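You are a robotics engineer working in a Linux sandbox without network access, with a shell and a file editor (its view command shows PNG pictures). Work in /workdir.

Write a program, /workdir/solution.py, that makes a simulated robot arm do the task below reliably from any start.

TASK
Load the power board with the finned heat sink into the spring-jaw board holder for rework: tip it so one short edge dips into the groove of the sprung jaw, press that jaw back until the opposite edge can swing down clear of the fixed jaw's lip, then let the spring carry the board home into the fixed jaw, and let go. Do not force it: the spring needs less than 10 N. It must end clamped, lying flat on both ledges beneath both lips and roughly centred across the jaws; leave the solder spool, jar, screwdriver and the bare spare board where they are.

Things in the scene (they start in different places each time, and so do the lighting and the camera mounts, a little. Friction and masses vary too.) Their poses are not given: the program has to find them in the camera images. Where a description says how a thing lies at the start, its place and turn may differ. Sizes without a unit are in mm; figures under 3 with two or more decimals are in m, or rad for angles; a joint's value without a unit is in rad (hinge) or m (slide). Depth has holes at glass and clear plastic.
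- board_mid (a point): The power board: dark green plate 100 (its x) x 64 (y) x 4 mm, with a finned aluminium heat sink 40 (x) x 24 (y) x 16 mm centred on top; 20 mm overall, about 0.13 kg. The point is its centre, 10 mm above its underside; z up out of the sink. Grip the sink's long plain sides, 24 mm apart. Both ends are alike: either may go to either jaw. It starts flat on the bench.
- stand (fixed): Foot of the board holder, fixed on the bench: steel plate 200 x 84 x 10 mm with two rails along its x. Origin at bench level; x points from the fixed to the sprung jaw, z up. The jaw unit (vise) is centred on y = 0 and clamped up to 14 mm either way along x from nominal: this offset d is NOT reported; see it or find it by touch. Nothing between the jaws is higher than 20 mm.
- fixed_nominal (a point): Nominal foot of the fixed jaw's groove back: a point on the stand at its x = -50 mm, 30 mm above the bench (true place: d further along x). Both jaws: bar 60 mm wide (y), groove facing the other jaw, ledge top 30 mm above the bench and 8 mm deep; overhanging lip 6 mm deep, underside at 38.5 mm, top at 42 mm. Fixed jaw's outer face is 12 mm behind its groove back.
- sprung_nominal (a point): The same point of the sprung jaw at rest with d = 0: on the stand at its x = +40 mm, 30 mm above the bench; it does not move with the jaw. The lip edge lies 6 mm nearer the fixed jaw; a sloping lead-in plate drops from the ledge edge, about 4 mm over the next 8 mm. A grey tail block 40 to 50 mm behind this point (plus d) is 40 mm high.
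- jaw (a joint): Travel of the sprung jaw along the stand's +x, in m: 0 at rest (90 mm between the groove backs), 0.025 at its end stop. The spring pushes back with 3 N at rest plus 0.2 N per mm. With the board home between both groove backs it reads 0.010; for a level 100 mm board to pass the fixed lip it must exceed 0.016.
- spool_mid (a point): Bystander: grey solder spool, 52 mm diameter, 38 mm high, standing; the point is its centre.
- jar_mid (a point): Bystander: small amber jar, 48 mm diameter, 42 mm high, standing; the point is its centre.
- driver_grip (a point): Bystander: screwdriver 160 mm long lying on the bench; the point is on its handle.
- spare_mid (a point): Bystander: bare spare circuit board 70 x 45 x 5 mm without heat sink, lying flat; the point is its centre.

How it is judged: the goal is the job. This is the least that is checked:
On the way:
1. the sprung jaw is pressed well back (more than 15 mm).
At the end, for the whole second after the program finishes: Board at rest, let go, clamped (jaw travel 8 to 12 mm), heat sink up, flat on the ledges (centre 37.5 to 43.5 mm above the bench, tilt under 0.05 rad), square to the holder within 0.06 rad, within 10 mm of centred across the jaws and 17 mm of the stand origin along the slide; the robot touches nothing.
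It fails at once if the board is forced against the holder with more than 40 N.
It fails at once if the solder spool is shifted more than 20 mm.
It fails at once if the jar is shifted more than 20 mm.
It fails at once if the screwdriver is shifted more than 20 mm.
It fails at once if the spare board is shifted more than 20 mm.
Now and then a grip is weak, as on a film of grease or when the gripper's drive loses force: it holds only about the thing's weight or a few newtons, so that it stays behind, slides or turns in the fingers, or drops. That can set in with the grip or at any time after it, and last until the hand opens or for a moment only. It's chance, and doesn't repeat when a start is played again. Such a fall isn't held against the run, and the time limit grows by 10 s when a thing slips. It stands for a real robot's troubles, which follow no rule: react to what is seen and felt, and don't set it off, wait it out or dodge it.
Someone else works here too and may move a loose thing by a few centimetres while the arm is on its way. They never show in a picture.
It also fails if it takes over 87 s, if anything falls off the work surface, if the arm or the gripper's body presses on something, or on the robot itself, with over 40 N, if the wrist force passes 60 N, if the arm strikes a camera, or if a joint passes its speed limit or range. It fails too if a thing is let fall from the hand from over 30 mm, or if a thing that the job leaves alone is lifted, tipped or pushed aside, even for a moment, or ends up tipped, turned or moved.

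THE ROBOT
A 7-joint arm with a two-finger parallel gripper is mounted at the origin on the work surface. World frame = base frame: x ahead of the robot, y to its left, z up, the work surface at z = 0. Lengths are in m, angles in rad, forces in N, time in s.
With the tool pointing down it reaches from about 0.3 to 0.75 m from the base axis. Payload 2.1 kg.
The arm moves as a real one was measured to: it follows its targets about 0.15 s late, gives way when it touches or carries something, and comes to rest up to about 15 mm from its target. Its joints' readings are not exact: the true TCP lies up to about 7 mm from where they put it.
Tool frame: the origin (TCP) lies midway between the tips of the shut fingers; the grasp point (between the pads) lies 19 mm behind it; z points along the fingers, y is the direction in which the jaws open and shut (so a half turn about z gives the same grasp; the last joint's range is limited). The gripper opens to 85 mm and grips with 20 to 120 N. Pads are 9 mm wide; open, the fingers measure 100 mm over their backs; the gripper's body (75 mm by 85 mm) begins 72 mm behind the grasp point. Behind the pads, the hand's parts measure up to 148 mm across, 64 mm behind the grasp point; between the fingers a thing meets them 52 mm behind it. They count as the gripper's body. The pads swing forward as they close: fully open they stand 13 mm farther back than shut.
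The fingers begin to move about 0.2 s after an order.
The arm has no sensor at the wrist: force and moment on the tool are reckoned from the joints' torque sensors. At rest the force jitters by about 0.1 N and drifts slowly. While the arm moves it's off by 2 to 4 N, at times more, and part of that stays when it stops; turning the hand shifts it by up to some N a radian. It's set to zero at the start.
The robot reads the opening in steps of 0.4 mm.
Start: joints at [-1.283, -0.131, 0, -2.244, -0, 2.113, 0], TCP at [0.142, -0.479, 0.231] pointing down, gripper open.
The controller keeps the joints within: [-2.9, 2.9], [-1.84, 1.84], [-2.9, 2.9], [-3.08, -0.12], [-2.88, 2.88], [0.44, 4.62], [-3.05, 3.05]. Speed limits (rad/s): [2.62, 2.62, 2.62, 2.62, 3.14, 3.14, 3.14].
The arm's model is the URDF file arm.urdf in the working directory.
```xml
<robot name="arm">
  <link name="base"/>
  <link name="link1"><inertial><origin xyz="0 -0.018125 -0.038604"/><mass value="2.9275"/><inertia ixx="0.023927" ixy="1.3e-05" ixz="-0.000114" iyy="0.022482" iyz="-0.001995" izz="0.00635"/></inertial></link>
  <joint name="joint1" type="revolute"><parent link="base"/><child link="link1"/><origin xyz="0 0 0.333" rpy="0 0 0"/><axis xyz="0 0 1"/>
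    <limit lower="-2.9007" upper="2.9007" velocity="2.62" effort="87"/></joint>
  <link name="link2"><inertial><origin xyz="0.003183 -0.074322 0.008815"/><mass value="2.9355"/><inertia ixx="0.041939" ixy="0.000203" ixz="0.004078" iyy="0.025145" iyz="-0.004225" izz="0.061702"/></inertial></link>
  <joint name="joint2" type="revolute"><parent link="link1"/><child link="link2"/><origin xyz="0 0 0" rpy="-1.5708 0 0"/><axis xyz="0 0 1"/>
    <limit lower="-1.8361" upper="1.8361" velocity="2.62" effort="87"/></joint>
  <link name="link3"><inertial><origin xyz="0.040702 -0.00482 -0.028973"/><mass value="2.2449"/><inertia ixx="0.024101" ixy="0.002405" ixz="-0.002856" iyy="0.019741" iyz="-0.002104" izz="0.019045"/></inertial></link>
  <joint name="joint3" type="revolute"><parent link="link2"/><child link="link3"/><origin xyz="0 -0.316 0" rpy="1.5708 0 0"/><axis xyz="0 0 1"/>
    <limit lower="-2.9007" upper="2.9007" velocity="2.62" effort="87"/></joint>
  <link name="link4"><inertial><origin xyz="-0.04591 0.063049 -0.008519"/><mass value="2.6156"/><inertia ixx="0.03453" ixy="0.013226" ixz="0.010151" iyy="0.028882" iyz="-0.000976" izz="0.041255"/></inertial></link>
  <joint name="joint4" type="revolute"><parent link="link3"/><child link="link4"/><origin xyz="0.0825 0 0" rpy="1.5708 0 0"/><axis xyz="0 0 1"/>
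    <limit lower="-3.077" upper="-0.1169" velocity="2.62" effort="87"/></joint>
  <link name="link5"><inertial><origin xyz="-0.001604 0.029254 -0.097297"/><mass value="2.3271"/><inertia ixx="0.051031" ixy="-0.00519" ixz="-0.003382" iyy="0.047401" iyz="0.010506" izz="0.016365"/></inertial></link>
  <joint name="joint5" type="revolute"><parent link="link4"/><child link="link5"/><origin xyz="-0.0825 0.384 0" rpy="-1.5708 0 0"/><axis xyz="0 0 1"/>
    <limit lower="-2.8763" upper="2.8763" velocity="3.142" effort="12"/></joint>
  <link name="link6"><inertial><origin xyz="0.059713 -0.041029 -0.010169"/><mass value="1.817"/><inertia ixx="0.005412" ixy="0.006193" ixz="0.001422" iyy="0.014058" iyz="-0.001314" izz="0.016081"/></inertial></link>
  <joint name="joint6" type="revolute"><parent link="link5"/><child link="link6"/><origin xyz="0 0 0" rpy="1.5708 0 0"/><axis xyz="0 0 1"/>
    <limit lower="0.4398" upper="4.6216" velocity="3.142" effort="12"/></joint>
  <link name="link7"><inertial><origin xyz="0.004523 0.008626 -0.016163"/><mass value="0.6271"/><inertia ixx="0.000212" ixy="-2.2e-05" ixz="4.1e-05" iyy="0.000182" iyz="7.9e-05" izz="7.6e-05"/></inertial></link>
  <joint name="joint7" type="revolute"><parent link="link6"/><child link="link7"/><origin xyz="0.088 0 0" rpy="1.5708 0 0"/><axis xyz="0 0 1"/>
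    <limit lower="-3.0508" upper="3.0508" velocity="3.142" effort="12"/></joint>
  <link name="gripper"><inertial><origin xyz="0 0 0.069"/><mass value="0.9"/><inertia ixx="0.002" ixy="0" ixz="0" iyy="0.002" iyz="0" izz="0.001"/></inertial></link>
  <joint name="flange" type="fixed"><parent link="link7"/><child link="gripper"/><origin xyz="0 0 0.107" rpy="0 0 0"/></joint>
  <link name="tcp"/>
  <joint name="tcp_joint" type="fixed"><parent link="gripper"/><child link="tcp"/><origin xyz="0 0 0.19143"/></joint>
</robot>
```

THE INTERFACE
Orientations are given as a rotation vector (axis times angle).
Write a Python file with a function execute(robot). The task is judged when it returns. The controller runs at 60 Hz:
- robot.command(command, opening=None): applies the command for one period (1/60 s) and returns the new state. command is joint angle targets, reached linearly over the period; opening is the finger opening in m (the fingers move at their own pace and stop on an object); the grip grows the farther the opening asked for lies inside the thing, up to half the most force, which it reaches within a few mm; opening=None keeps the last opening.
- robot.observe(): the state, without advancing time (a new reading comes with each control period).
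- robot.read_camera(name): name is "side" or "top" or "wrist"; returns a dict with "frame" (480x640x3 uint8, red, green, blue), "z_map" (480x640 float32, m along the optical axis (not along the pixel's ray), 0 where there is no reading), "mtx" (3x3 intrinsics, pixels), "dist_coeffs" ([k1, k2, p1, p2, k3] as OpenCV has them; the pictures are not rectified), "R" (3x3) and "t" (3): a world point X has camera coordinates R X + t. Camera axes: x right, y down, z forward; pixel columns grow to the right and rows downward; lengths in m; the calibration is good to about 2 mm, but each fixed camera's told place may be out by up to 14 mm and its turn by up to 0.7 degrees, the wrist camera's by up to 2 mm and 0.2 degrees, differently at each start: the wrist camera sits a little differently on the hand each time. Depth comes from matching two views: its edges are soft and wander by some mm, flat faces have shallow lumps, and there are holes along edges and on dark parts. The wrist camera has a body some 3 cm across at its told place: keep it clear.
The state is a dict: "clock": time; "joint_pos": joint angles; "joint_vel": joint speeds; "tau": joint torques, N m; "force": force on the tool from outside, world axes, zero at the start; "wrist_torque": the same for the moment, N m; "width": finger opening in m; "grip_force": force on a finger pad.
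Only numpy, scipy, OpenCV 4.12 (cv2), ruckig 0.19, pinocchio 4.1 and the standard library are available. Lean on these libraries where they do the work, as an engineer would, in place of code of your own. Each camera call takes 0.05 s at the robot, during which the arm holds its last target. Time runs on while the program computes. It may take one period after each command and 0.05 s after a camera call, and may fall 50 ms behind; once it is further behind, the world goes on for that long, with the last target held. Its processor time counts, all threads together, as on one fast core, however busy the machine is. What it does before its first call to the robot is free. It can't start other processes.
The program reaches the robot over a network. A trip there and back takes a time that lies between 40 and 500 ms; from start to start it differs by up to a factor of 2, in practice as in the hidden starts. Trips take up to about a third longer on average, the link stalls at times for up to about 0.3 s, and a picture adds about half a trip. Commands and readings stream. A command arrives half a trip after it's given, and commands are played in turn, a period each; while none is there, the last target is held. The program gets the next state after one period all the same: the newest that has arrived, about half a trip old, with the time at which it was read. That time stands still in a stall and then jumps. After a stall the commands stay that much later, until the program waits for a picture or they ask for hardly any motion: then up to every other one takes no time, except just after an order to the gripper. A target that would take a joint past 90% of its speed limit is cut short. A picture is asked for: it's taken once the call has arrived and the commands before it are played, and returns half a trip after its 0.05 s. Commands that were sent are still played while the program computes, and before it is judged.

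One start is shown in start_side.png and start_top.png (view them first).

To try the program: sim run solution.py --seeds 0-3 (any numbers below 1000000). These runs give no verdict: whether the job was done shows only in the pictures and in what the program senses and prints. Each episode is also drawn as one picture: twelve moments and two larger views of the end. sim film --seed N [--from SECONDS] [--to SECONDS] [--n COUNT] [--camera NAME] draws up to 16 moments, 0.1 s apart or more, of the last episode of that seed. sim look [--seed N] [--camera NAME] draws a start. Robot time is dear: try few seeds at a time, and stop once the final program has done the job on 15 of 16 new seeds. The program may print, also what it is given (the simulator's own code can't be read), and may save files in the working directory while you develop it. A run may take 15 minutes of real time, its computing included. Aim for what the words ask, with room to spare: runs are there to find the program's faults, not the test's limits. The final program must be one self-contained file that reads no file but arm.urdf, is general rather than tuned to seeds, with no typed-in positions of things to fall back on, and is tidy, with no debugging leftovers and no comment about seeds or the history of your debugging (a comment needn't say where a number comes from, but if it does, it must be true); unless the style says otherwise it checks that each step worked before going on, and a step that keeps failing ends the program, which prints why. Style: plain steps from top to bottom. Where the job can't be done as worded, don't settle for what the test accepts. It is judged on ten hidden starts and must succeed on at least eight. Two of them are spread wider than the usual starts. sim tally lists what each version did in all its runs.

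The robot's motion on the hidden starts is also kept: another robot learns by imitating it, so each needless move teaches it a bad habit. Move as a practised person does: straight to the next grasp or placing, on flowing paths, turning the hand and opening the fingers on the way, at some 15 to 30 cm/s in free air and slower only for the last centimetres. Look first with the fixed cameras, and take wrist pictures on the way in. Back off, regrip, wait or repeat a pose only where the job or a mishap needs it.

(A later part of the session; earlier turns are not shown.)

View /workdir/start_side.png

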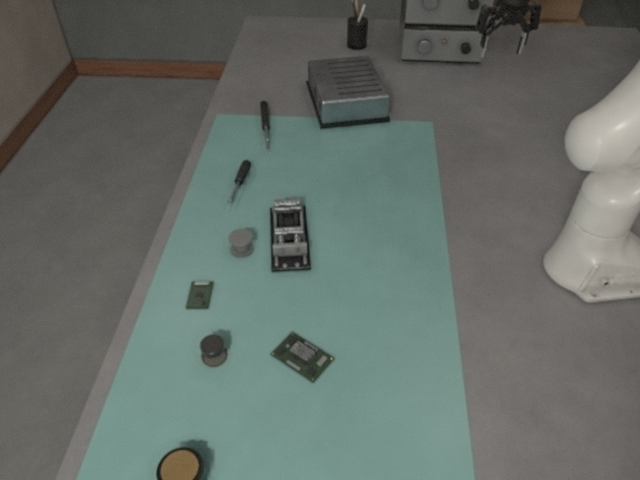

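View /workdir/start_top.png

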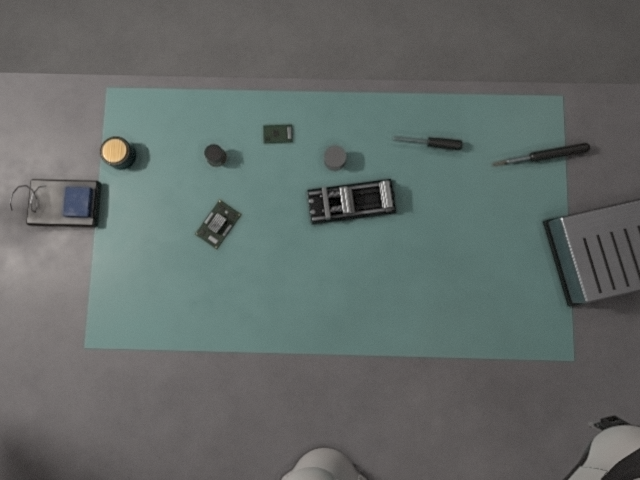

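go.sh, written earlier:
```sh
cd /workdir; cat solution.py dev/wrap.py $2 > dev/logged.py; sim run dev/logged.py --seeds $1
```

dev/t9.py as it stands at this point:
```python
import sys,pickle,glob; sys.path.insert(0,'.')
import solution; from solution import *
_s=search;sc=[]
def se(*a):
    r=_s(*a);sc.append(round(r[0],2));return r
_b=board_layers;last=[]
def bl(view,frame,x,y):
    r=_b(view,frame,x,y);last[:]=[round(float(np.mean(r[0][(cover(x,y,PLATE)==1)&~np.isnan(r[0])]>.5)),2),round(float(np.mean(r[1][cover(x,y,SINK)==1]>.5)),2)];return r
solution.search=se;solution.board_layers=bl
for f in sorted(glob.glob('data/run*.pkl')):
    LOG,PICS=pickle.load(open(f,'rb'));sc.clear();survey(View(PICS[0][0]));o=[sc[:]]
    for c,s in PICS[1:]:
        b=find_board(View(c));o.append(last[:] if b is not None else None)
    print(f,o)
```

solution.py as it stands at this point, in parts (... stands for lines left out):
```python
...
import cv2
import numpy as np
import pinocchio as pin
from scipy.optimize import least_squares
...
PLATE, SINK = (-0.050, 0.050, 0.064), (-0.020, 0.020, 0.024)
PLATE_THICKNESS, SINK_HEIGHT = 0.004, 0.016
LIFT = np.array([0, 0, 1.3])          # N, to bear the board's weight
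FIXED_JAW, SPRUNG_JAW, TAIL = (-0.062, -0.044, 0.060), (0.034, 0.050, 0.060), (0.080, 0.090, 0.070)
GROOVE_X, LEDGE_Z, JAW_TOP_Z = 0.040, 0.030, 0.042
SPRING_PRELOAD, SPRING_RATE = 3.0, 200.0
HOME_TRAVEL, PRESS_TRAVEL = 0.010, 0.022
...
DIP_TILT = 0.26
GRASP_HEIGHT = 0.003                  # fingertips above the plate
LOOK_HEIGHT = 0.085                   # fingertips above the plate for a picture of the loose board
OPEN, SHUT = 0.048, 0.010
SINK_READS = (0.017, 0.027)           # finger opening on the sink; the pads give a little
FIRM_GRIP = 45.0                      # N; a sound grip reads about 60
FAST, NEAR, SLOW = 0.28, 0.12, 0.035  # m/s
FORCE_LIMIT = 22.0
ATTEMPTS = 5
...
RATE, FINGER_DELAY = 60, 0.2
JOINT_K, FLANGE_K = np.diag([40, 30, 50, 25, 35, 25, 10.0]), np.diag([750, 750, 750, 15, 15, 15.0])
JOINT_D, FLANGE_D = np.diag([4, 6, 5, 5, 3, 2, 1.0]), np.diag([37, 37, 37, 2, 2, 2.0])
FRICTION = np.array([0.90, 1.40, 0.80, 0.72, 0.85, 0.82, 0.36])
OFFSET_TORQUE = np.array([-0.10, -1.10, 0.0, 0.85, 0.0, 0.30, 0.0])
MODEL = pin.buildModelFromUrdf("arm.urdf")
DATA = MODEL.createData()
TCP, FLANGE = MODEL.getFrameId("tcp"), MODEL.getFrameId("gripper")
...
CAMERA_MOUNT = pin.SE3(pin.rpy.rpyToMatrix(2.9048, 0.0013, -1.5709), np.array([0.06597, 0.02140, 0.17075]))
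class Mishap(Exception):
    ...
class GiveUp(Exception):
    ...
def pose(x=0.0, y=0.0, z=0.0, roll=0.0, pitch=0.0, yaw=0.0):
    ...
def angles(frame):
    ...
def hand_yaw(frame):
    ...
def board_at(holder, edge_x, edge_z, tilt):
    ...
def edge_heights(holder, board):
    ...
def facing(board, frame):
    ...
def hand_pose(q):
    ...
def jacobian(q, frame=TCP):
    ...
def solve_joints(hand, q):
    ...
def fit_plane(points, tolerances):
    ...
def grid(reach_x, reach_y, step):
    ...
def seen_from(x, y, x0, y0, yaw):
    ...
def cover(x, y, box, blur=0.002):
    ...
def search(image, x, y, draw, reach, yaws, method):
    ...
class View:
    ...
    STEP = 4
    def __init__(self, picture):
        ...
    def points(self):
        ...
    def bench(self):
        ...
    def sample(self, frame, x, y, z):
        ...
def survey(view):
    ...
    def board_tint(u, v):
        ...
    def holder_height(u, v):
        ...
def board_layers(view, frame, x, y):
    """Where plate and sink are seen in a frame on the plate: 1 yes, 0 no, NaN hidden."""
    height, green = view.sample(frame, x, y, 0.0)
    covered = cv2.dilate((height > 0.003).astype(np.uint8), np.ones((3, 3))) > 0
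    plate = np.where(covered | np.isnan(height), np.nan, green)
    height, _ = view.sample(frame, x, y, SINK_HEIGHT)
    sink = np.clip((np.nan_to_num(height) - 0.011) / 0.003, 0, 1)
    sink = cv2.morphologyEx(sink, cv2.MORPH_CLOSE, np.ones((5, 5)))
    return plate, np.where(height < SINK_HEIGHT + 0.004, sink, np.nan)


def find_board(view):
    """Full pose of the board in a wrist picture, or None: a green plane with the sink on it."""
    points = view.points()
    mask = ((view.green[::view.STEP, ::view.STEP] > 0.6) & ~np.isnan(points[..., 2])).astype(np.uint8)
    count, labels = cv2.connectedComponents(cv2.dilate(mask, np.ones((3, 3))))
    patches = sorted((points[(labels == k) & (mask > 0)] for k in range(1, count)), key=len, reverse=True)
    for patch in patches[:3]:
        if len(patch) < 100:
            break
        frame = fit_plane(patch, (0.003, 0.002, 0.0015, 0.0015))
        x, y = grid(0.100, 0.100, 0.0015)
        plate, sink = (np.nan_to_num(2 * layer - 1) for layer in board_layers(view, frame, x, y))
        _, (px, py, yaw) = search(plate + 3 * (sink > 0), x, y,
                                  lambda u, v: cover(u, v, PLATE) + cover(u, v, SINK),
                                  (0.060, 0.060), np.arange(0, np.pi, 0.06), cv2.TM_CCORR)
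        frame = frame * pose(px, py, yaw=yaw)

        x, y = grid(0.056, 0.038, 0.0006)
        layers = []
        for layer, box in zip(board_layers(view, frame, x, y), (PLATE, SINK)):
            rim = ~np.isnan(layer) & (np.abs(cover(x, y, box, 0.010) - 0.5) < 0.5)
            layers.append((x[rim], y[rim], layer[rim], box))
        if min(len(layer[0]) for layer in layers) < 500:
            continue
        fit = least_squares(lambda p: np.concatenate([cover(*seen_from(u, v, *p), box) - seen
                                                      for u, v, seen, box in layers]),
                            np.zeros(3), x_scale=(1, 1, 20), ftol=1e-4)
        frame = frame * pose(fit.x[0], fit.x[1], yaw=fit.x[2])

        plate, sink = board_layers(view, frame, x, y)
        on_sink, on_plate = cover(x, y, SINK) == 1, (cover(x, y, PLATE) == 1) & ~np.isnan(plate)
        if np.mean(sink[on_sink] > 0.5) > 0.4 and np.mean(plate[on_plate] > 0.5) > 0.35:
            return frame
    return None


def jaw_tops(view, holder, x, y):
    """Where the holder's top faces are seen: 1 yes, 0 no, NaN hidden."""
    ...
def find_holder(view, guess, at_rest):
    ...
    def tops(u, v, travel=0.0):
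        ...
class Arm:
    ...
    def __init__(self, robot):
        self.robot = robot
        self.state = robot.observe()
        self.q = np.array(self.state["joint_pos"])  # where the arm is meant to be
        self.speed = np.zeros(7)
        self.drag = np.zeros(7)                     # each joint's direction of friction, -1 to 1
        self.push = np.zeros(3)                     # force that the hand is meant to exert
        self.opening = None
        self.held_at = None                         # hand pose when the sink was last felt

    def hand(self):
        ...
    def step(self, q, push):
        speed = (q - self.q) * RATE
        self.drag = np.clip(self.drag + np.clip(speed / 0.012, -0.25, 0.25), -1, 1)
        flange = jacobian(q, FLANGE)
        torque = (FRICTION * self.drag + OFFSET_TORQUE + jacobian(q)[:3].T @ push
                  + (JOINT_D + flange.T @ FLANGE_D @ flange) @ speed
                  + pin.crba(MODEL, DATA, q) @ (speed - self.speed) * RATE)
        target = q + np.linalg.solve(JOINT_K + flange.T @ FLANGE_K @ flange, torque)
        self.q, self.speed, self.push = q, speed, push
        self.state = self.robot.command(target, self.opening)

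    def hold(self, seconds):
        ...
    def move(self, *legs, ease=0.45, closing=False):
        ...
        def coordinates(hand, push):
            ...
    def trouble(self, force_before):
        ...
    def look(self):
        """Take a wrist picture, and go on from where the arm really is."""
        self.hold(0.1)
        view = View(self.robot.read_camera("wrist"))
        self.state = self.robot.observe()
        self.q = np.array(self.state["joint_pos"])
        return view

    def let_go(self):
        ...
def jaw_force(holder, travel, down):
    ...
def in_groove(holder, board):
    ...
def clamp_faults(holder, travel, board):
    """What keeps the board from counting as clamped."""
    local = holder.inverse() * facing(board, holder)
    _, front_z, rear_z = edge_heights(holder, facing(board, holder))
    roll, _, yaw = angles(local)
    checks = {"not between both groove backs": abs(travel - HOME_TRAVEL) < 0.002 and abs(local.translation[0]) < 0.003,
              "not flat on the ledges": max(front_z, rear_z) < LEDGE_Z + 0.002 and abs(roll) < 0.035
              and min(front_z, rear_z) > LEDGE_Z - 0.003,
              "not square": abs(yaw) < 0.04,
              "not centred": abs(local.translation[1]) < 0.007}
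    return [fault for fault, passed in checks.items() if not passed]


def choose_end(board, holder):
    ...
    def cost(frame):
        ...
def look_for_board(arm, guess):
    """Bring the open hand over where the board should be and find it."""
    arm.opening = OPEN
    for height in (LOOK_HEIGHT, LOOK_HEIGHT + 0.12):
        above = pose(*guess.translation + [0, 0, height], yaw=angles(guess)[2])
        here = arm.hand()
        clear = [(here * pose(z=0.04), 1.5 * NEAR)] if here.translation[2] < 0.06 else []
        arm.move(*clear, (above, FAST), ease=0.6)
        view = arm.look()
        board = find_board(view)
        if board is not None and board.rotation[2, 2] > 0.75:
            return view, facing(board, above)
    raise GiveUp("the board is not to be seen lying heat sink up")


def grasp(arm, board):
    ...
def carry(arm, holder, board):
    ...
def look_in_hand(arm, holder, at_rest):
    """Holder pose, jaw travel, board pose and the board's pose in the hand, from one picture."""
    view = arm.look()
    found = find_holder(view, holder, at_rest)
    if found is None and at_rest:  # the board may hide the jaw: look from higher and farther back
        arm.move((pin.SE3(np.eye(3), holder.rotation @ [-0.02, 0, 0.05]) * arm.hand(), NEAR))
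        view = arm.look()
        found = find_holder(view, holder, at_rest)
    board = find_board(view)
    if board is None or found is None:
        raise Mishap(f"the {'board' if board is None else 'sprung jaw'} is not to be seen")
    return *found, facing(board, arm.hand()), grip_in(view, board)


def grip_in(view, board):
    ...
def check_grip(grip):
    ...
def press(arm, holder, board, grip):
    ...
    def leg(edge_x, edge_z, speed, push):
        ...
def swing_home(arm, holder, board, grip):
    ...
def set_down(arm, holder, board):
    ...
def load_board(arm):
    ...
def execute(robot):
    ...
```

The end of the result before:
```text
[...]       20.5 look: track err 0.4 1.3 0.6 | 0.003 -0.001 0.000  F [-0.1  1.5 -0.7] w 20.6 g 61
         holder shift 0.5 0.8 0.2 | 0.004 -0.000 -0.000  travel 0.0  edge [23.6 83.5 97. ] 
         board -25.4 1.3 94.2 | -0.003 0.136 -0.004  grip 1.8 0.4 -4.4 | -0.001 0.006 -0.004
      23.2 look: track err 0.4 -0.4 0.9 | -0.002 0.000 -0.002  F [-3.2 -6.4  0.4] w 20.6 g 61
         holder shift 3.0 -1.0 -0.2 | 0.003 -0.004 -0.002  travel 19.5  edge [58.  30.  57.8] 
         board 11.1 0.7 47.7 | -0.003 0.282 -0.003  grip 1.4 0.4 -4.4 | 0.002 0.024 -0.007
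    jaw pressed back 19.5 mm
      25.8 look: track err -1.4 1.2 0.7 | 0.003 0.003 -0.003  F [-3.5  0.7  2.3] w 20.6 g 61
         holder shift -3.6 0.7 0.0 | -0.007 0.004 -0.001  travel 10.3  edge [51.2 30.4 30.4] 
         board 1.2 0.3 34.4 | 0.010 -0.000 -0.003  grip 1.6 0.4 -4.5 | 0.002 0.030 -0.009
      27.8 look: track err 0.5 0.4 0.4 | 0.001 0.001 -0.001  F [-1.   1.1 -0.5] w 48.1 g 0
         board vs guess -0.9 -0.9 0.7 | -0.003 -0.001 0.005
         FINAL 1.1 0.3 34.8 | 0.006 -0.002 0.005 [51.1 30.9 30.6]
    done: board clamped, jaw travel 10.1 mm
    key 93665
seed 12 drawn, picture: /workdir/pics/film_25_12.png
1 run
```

```bash
cd /workdir; python3 dev/show.py 93665 >/dev/null
```

View /workdir/pics/w.png

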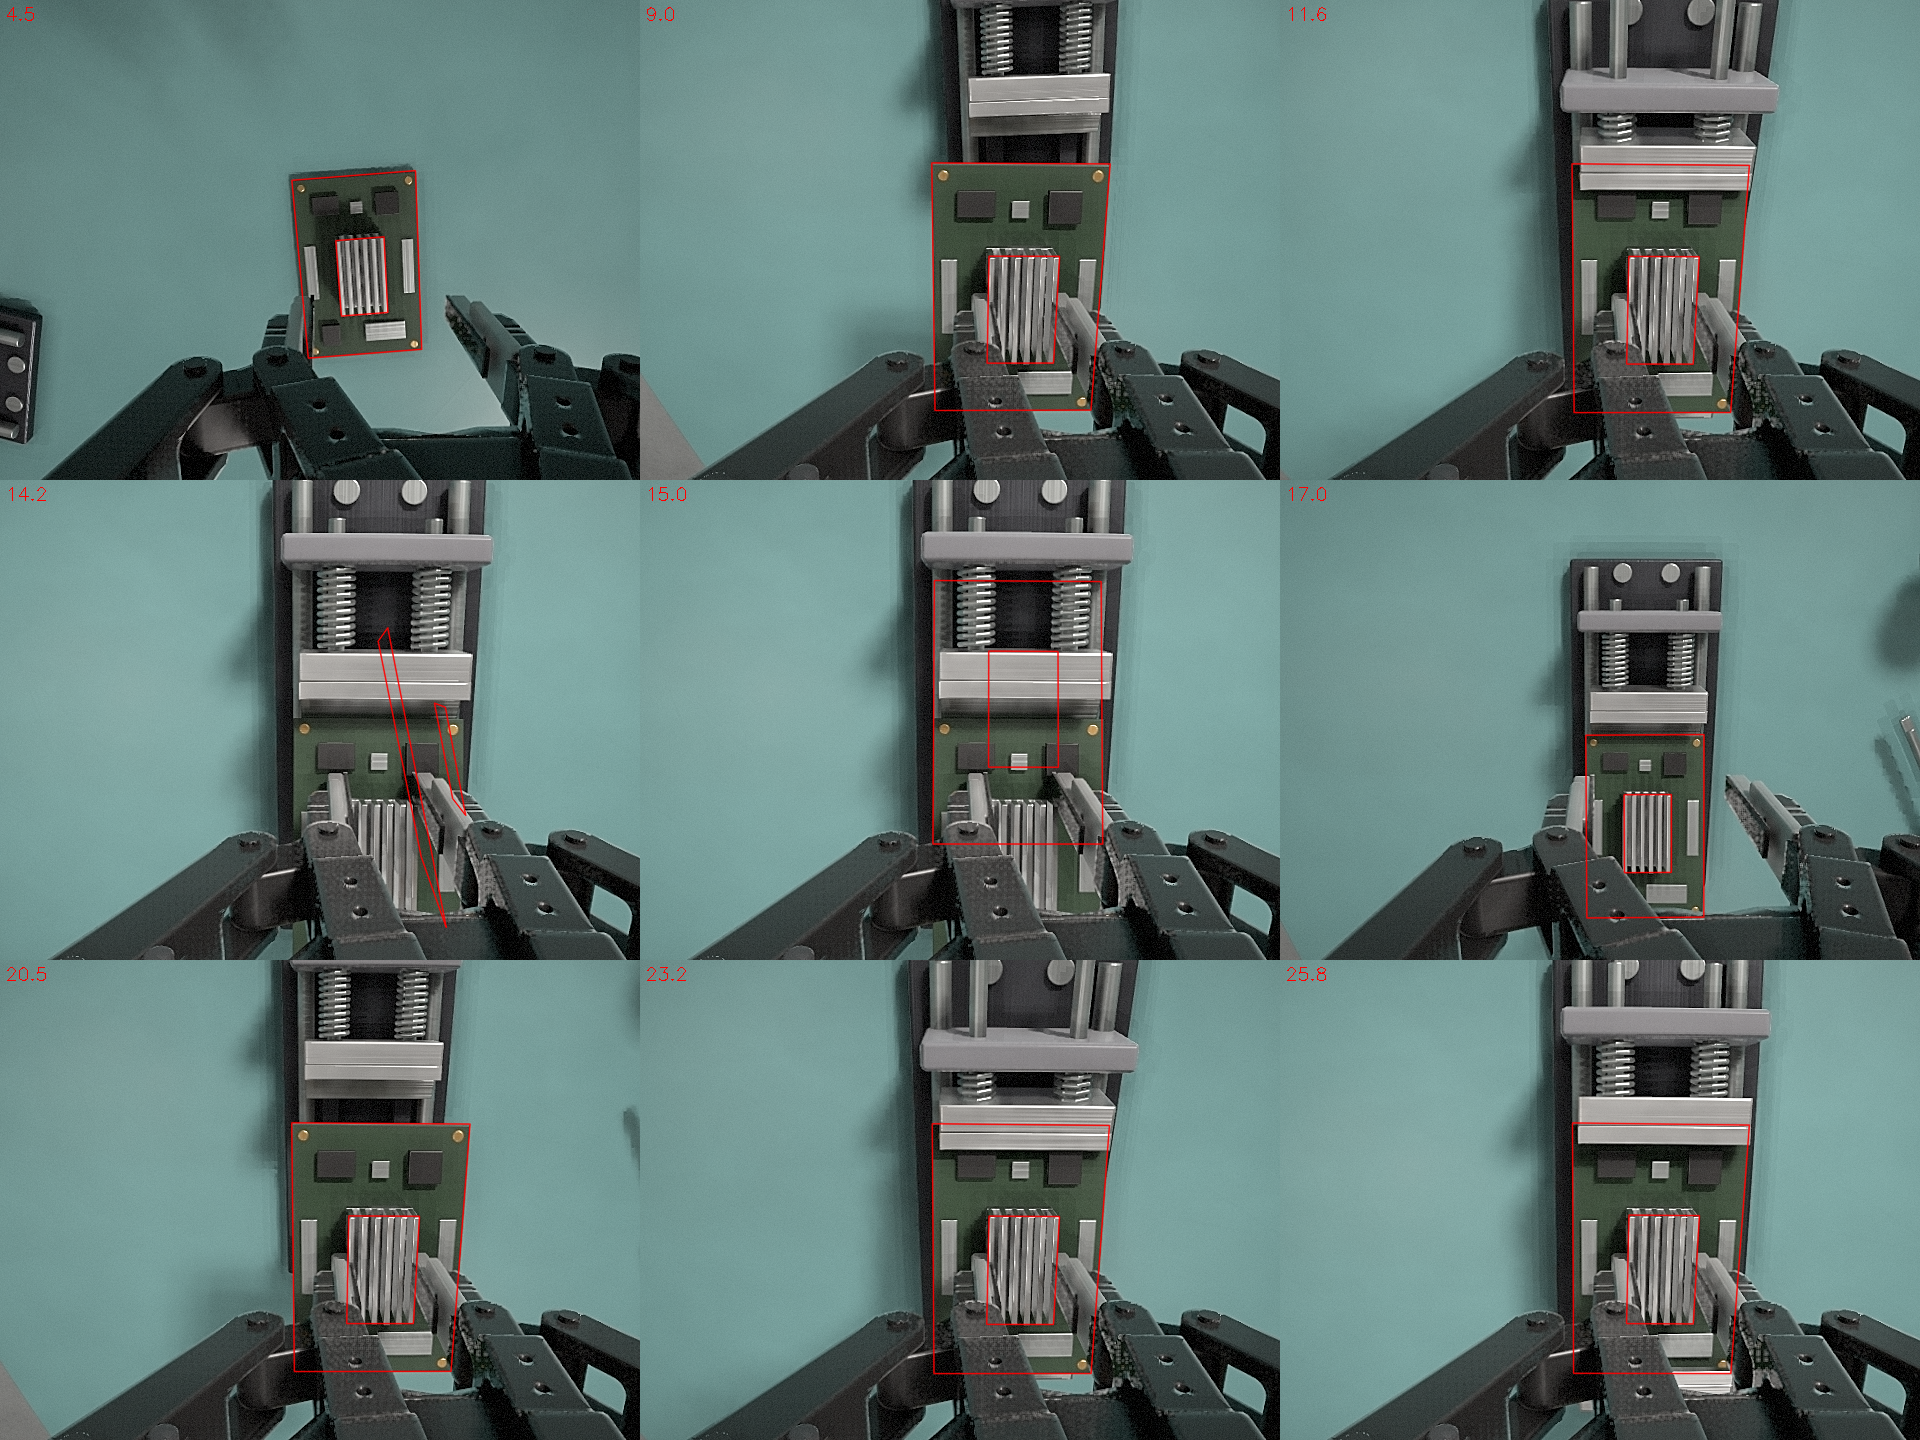

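```bash
cd /workdir; python3 - <<'E'
exec(open('dev/ed.py').read())
rep('''        x, y = grid(0.100, 0.100, 0.0015)
        plate, sink = (np.nan_to_num(2 * layer - 1) for layer in board_layers(view, frame, x, y))
        _, (px, py, yaw) = search(plate + 3 * (sink > 0), x, y,
                                  lambda u, v: cover(u, v, PLATE) + cover(u, v, SINK),
''','''        if frame.rotation[2, 2] < 0.7:
            continue
        x, y = grid(0.115, 0.115, 0.0015)
        evidence = np.nan_to_num(2 * np.dstack(board_layers(view, frame, x, y)) - 1)
        _, (px, py, yaw) = search(evidence, x, y,
                                  lambda u, v: np.dstack([cover(u, v, PLATE), 3 * cover(u, v, SINK)]),
''')
rep('''        plate, sink = board_layers(view, frame, x, y)
        on_sink, on_plate = cover(x, y, SINK) == 1, (cover(x, y, PLATE) == 1) & ~np.isnan(plate)
        if np.mean(sink[on_sink] > 0.5) > 0.4 and np.mean(plate[on_plate] > 0.5) > 0.35:
''','''        inside = [layer[(cover(x, y, box) == 1) & ~np.isnan(layer)]
                  for layer, box in zip(board_layers(view, frame, x, y), (PLATE, SINK))]
        if all(len(seen) > 500 and seen.mean() > 0.5 for seen in inside):
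''')
rep("if board is not None and board.rotation[2, 2] > 0.75:","if board is not None:")
rep('''        self.held_at = None                         # hand pose when the sink was last felt
''','''        self.held_at = None                         # hand pose when the sink was last felt
        self.view = None                            # wrist picture taken since the last motion
''')
rep('''        self.q, self.speed, self.push = q, speed, push
''','''        self.q, self.speed, self.push, self.view = q, speed, push, None
''')
rep('''        view = View(self.robot.read_camera("wrist"))
''','''        self.view = View(self.robot.read_camera("wrist"))
''')
rep('''        self.q = np.array(self.state["joint_pos"])
        return view
''','''        self.q = np.array(self.state["joint_pos"])
        return self.view
''')
rep('''        view = arm.look()
        board = find_board(view)
    if held_at''','''        view = arm.view or arm.look()
        board = find_board(view)
    if held_at''')
E
cat > dev/t9.py <<'E'
import sys,pickle,glob,time; sys.path.insert(0,'.')
import solution; from solution import *
_b=board_layers;last=[]
def bl(view,frame,x,y):
    r=_b(view,frame,x,y);last[:]=[round(float(np.nanmean(l[cover(x,y,b)==1])),2) for l,b in zip(r,(PLATE,SINK))];return r
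solution.board_layers=bl
T=[]
for f in sorted(glob.glob('data/run*.pkl')):
    LOG,PICS=pickle.load(open(f,'rb'));o=[]
    for c,s in PICS[1:]:
        t=time.time();b=find_board(View(c));T.append(time.time()-t);o.append(last[:] if b is not None else None)
    print(f,o)
print(np.mean(T),max(T))
E
python3 dev/t9.py; python3 dev/show.py 93665 >/dev/null; python3 -c "
import cv2;i=cv2.imread('pics/w.png');cv2.imwrite('pics/w.png',i[480:960])"
```

View /workdir/pics/w.png

```text
data/run20566.pkl [[0.81, 0.75], [0.8, 0.98], [0.78, 0.99], [0.77, 0.99], [0.8, 0.83]]
data/run25609.pkl [[0.83, 0.87], [0.8, 0.96], [0.78, 0.95], [0.76, 0.96], [0.8, 0.85]]
data/run30801.pkl [[0.81, 0.91], [0.79, 0.97], [0.74, 0.97], [0.74, 0.97], [0.79, 0.87]]
data/run54581.pkl [[0.8, 0.89], [0.81, 0.99], [0.78, 0.98], [0.76, 0.98], [0.77, 0.83]]
data/run55918.pkl [[0.8, 0.68], [0.81, 0.99], [0.8, 0.97], [0.78, 0.98], [0.81, 0.86]]
data/run58266.pkl [[0.84, 0.91], [0.81, 0.98], [0.91, 0.99], [0.87, 0.99], [0.83, 0.82], [0.77, 0.99], [0.77, 0.98], [0.75, 0.98], [0.8, 0.86]]
data/run61691.pkl [[0.77, 0.88], [0.79, 0.82], [0.78, 0.97], [0.74, 0.97], [0.76, 0.98], [0.78, 0.83]]
data/run63676.pkl [[0.85, 0.82], [0.86, 0.84], [0.83, 0.97], [0.81, 0.97], [0.79, 0.97], [0.83, 0.84]]
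data/run80950.pkl [[0.82, 0.74], [0.81, 0.98], [0.77, 0.99], [0.75, 0.96], [0.81, 0.84]]
data/run88324.pkl [[0.79, 0.97], [0.79, 0.98], [0.79, 0.99], [0.75, 0.96], [0.79, 0.86]]
data/run89540.pkl [[0.8, 0.8], [0.8, 0.98], [0.77, 0.99], [0.72, 0.98], [0.75, 0.81]]
data/run93355.pkl [[0.78, 0.85], [0.79, 0.99], [0.72, 1.0], [0.69, 0.98], [0.71, 0.83]]
data/run93665.pkl [[0.84, 0.82], [0.83, 0.98], [0.8, 0.98], [0.91, 0.99], [0.91, 1.0], [0.86, 0.78], [0.83, 0.97], [0.8, 0.97], [0.8, 0.97], [0.83, 0.84]]
0.11765302796112864 0.12965965270996094
```

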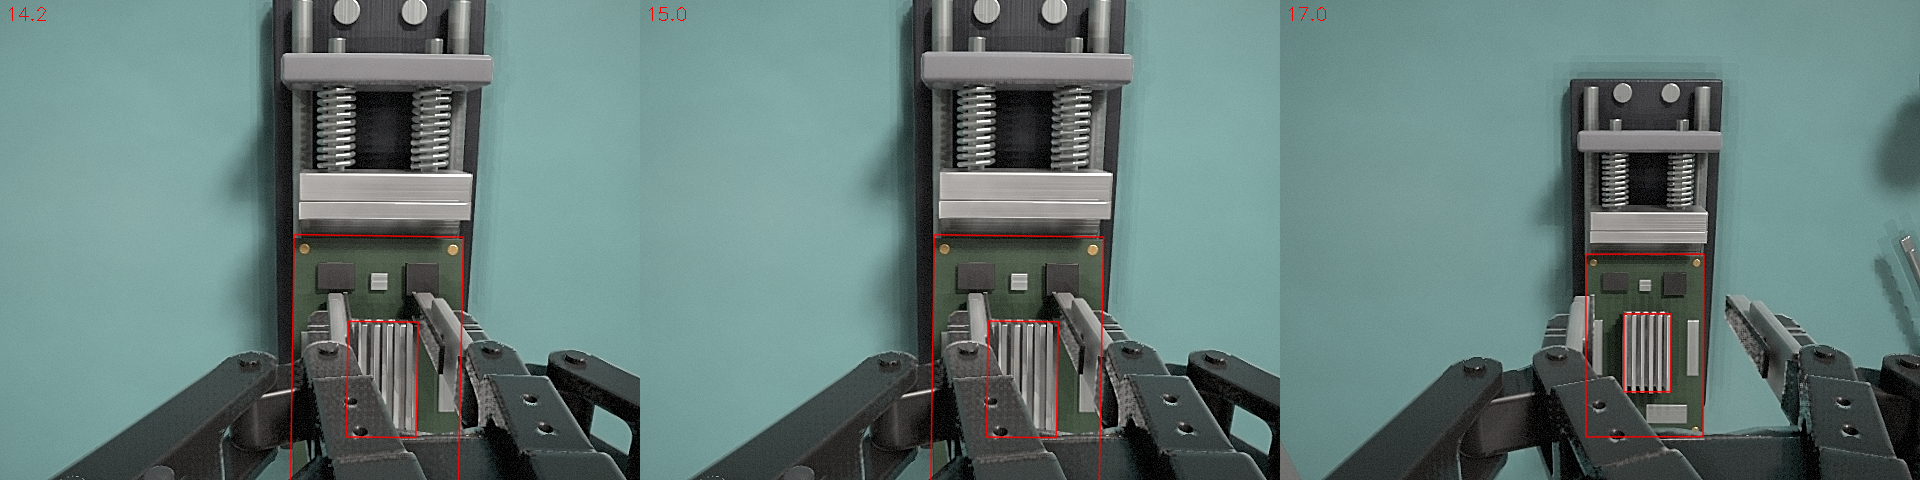

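```bash
cd /workdir; python3 - <<'E'
exec(open('dev/ed.py').read())
rep("(np.nan_to_num(height) - 0.011) / 0.003","(np.nan_to_num(height) - 0.0095) / 0.003")
rep("grid(0.115, 0.115, 0.0015)","grid(0.114, 0.114, 0.002)")
rep("np.arange(0, np.pi, 0.06), cv2.TM_CCORR","np.arange(0, np.pi, 0.07), cv2.TM_CCORR")
rep("abs(local.translation[0]) < 0.003","abs(local.translation[0]) < 0.004")
E
python3 dev/t9.py | tail -7
f(){ echo "WHERE='$2';DELAY=$3;WEAK=$4;DUR=$5" > dev/mode.py; bash dev/go.sh $1 "dev/mode.py dev/fault.py" | grep -v 'fault g'; }
f 13 carry 0.3 0.0228 99; f 14 carry 0.8 0.0245 0.3; f 15 press 0.0 0.0245 0.3; f 16 swing_home 0.7 0.0239 0.5
```

```text
data/run63676.pkl [[0.85, 0.97], [0.86, 0.97], [0.83, 1.0], [0.8, 1.0], [0.79, 1.0], [0.83, 0.97]]
data/run80950.pkl [[0.81, 0.94], [0.8, 1.0], [0.78, 1.0], [0.75, 1.0], [0.8, 0.98]]
data/run88324.pkl [[0.79, 1.0], [0.79, 1.0], [0.79, 1.0], [0.74, 1.0], [0.8, 0.96]]
data/run89540.pkl [[0.8, 0.94], [0.79, 1.0], [0.77, 1.0], [0.73, 1.0], [0.76, 0.94]]
data/run93355.pkl [[0.78, 0.98], [0.79, 1.0], [0.73, 1.0], [0.68, 1.0], [0.7, 0.98]]
data/run93665.pkl [[0.84, 0.98], [0.83, 1.0], [0.8, 1.0], [0.91, 1.0], [0.91, 1.0], [0.86, 0.94], [0.83, 1.0], [0.8, 1.0], [0.8, 1.0], [0.83, 0.97]]
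0.07753279648329083 0.08947896957397461
seed 13: ran (26.38 s, 0.88 s of it while the program computed)
  peaks (forces smoothed over 0.04 s; joint_speed as a share of its limit): {'wrist_N': 7.5, 'joint_speed': 0.32}; upsets: ['board was moved 32 mm at 3.5 s']
  printed:
      4.9 look: track err -1.0 -0.9 0.2 | -0.003 0.002 -0.001  F [ 2.6 -2.   0.7] w 48.1 g 0
         board vs guess 11.5 29.2 4.1 | 0.005 0.014 0.046
      9.9 look: track err 0.1 -0.1 0.5 | 0.000 0.001 -0.004  F [ 2.4  2.4 -0.8] w 22.9 g 19
         holder shift -3.5 -8.4 3.9 | -0.010 0.007 0.029  travel 0.0  edge [27.4 80.  92.5] 
         board -21.7 7.1 90.2 | 0.012 0.126 -0.033  grip 2.4 -0.8 -4.4 | 0.002 0.002 -0.002
    9.9 s: the grip has gone too weak to press with
      13.4 look: track err 0.2 0.3 0.4 | 0.002 0.002 0.000  F [1.3 1.5 1.5] w 48.1 g 0
         board vs guess -0.8 -0.3 0.1 | -0.001 0.003 0.005
      16.7 look: track err -0.2 -0.4 1.1 | 0.003 0.003 -0.001  F [ 2.5  2.6 -0.8] w 20.6 g 62
         holder shift -0.4 -0.0 0.0 | 0.000 0.000 -0.000  travel 0.0  edge [23.2 84.7 98. ] 
         board -25.8 -1.2 95.3 | 0.001 0.133 -0.008  grip 1.1 -0.8 -4.2 | -0.000 0.001 -0.007
      19.6 look: track err 0.5 -0.1 0.6 | 0.001 0.001 -0.001  F [ 0.7 -4.7  1.1] w 20.6 g 62
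         holder shift 3.2 -1.6 -0.1 | 0.003 -0.004 0.005  travel 19.4  edge [58.  29.7 57.2] 
         board 11.0 1.5 47.3 | -0.002 0.279 -0.003  grip 0.9 -0.8 -4.1 | -0.001 0.014 -0.002
    jaw pressed back 19.4 mm
      22.4 look: track err -1.3 2.0 0.6 | 0.004 0.004 -0.003  F [1.  1.2 2.9] w 20.6 g 62
         holder shift -3.7 0.8 -0.2 | -0.007 0.005 0.001  travel 10.4  edge [51.3 30.4 30.6] 
         board 1.3 1.1 34.5 | 0.008 0.002 -0.007  grip 0.9 -0.8 -4.2 | -0.004 0.022 -0.006
      24.8 look: track err 0.3 -0.6 -0.2 | 0.000 0.001 -0.001  F [1.4 1.4 0. ] w 48.1 g 0
         board vs guess -1.2 -0.6 0.4 | 0.003 -0.003 -0.001
         FINAL 1.1 0.6 34.8 | 0.010 -0.003 0.002 [51.1 30.9 30.6]
    done: board clamped, jaw travel 10.3 mm
    key 71546
seed 13 drawn, picture: /workdir/pics/film_26_13.png
1 run
seed 14: ran (27.0 s, 0.8 s of it while the program computed)
  peaks (forces smoothed over 0.04 s; joint_speed as a share of its limit): {'wrist_N': 7.39, 'joint_speed': 0.32}
  printed:
      5.3 look: track err 0.4 -0.5 -0.1 | 0.000 -0.002 -0.001  F [ 0.4  0.1 -0.6] w 48.1 g 0
         board vs guess -16.9 -5.2 3.0 | -0.012 0.008 0.024
    9.5 s: the board left the fingers
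      12.1 look: track err -0.5 -0.2 -0.3 | 0.001 0.002 -0.000  F [ 0.6 -0.  -0.9] w 48.1 g 0
         board vs guess 51.1 -8.3 -23.7 | -0.010 0.010 0.056
      17.4 look: track err -1.2 0.9 0.6 | 0.001 0.001 -0.001  F [ 0.5  0.6 -0.8] w 20.6 g 62
         holder shift -17.9 -4.0 3.7 | -0.003 0.013 0.014  travel 0.0  edge [39.8 81.7 93.4] 
         board -9.4 4.6 91.5 | 0.004 0.117 -0.018  grip 2.6 -0.3 -3.9 | 0.000 -0.001 -0.002
      20.3 look: track err 0.2 -1.3 0.0 | -0.001 -0.000 -0.003  F [ 2.8 -6.9  0.2] w 20.2 g 66
         holder shift 2.9 -1.4 0.2 | 0.002 -0.004 -0.001  travel 20.6  edge [59.4 30.2 51.3] 
         board 11.4 0.3 44.7 | -0.005 0.213 -0.005  grip 3.3 -0.2 -5.6 | 0.000 -0.051 -0.006
    jaw pressed back 20.6 mm
      23.0 look: track err -0.9 1.6 -0.0 | 0.003 0.002 -0.004  F [-0.4 -0.6  0.4] w 20.2 g 66
         holder shift -2.6 1.0 -0.4 | -0.004 0.004 0.001  travel 10.4  edge [51.3 30.5 30. ] 
         board 1.3 0.3 34.3 | 0.007 -0.005 -0.004  grip 4.0 -0.3 -5.5 | -0.000 -0.050 -0.004
      25.3 look: track err -0.9 -0.8 -0.1 | 0.001 0.002 -0.001  F [-0.2  1.1 -0.3] w 48.1 g 0
         board vs guess -2.0 0.4 0.2 | -0.000 0.007 -0.000
         FINAL 1.1 0.0 34.7 | 0.007 0.000 0.002 [51.1 30.7 30.7]
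    done: board clamped, jaw travel 10.3 mm
    key 75744
seed 14 drawn, picture: /workdir/pics/film_27_14.png
1 run
seed 15: ran (25.9 s, 0.85 s of it while the program computed)
  peaks (forces smoothed over 0.04 s; joint_speed as a share of its limit): {'wrist_N': 7.32, 'joint_speed': 0.59}
  printed:
      4.7 look: track err -0.7 -1.2 -0.1 | -0.002 0.001 -0.001  F [-4.3 -0.8  0.7] w 48.1 g 0
         board vs guess -0.4 0.2 3.9 | 0.004 0.019 0.082
      9.6 look: track err 0.1 -0.2 -0.2 | 0.001 0.000 -0.004  F [ 0.4 -1.1 -1.1] w 20.2 g 62
         holder shift -1.1 4.3 3.5 | -0.009 0.006 0.075  travel 0.0  edge [24.3 79.4 91.9] 
         board -24.7 -1.4 89.6 | 0.007 0.125 -0.087  grip 2.1 2.1 -4.7 | -0.002 0.001 -0.009
    10.9 s: the board left the fingers
      13.1 look: track err 0.2 0.3 0.5 | 0.001 -0.003 0.002  F [ 1.  -0.9  0.3] w 48.1 g 0
         board vs guess 7.9 14.1 10.4 | -0.005 0.333 0.006
      16.8 look: track err 0.2 0.7 1.2 | 0.001 -0.003 0.001  F [-0.6 -1.2 -1.3] w 20.6 g 61
         holder shift -0.0 -0.0 0.0 | -0.000 0.000 0.001  travel 0.0  edge [27.5 85.9 98.3] 
         board -21.6 2.9 96.1 | 0.010 0.124 -0.004  grip 5.2 2.2 -2.8 | 0.009 -0.003 -0.004
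      19.6 look: track err 0.6 -0.7 0.7 | -0.002 -0.000 -0.000  F [-2.7 -7.7  0.8] w 20.6 g 61
         holder shift 2.9 -0.6 -0.2 | 0.004 -0.004 -0.001  travel 19.6  edge [58.6 29.9 57.2] 
         board 11.6 0.1 47.4 | -0.006 0.276 -0.001  grip 5.1 2.1 -2.9 | 0.009 0.010 -0.004
    jaw pressed back 19.6 mm
      22.2 look: track err -0.7 0.4 0.7 | 0.002 0.002 0.001  F [-1.2 -1.3  4.9] w 20.6 g 61
         holder shift -3.4 0.2 0.0 | -0.007 0.005 0.004  travel 10.3  edge [51.5 30.3 30.3] 
         board 1.5 0.0 34.3 | 0.008 -0.000 -0.006  grip 5.2 2.1 -3.0 | 0.007 0.017 -0.007
      24.3 look: track err 0.5 0.8 0.9 | 0.001 0.000 -0.001  F [ 0.6 -1.1  0.2] w 48.1 g 0
         board vs guess -1.5 -0.9 0.7 | 0.003 -0.001 -0.001
         FINAL 1.0 -0.5 34.6 | 0.011 -0.002 0.003 [51.  30.7 30.6]
    done: board clamped, jaw travel 10.0 mm
    key 3184
seed 15 drawn, picture: /workdir/pics/film_28_15.png
1 run
seed 16: ran (20.02 s, 0.66 s of it while the program computed)
  peaks (forces smoothed over 0.04 s; joint_speed as a share of its limit): {'wrist_N': 7.44, 'joint_speed': 0.4}; upsets: ['board was moved 20 mm at 3.9 s']
  printed:
      5.2 look: track err 0.5 0.6 -0.3 | 0.003 0.000 -0.003  F [-2.8 -0.6 -0.4] w 48.1 g 0
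         board vs guess 15.0 -30.2 3.8 | -0.014 -0.010 0.034
      10.7 look: track err -0.1 -0.1 0.1 | 0.000 0.000 -0.001  F [-1.8  0.3 -1.6] w 20.6 g 62
         holder shift 1.5 -14.5 4.2 | -0.012 0.008 0.024  travel 0.0  edge [19.5 79.8 92.1] 
         board -29.6 14.5 90.0 | 0.014 0.123 -0.026  grip -0.5 0.5 -4.4 | 0.002 0.000 -0.004
      13.5 look: track err 0.2 -0.2 1.1 | -0.002 -0.000 0.000  F [-1.5 -7.5  2.1] w 20.6 g 62
         holder shift 2.5 -1.1 0.3 | 0.003 -0.003 0.001  travel 19.4  edge [58.  30.  57.3] 
         board 11.1 1.0 47.5 | -0.004 0.277 0.000  grip -0.9 0.5 -4.3 | 0.002 0.015 -0.002
    jaw pressed back 19.4 mm
      16.2 look: track err 0.1 1.4 -1.2 | 0.004 -0.008 -0.005  F [-2.3 -0.7  0.3] w 23.7 g 4
         holder shift -3.1 0.4 -0.6 | -0.007 0.004 0.002  travel 10.2  edge [51.  30.2 30.5] 
         board 1.0 0.6 34.4 | 0.002 0.002 0.000  grip -2.5 0.3 -3.1 | -0.006 0.034 0.005
      18.4 look: track err 0.2 0.2 -0.1 | 0.001 0.001 -0.001  F [-1.8 -0.5 -0. ] w 48.1 g 0
         board vs guess -1.2 -0.7 0.0 | 0.001 -0.002 0.001
         FINAL 1.1 0.8 34.3 | 0.002 -0.000 0.003 [51.1 30.3 30.3]
    done: board clamped, jaw travel 10.3 mm
    key 58818
seed 16 drawn, picture: /workdir/pics/film_29_16.png
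1 run
```

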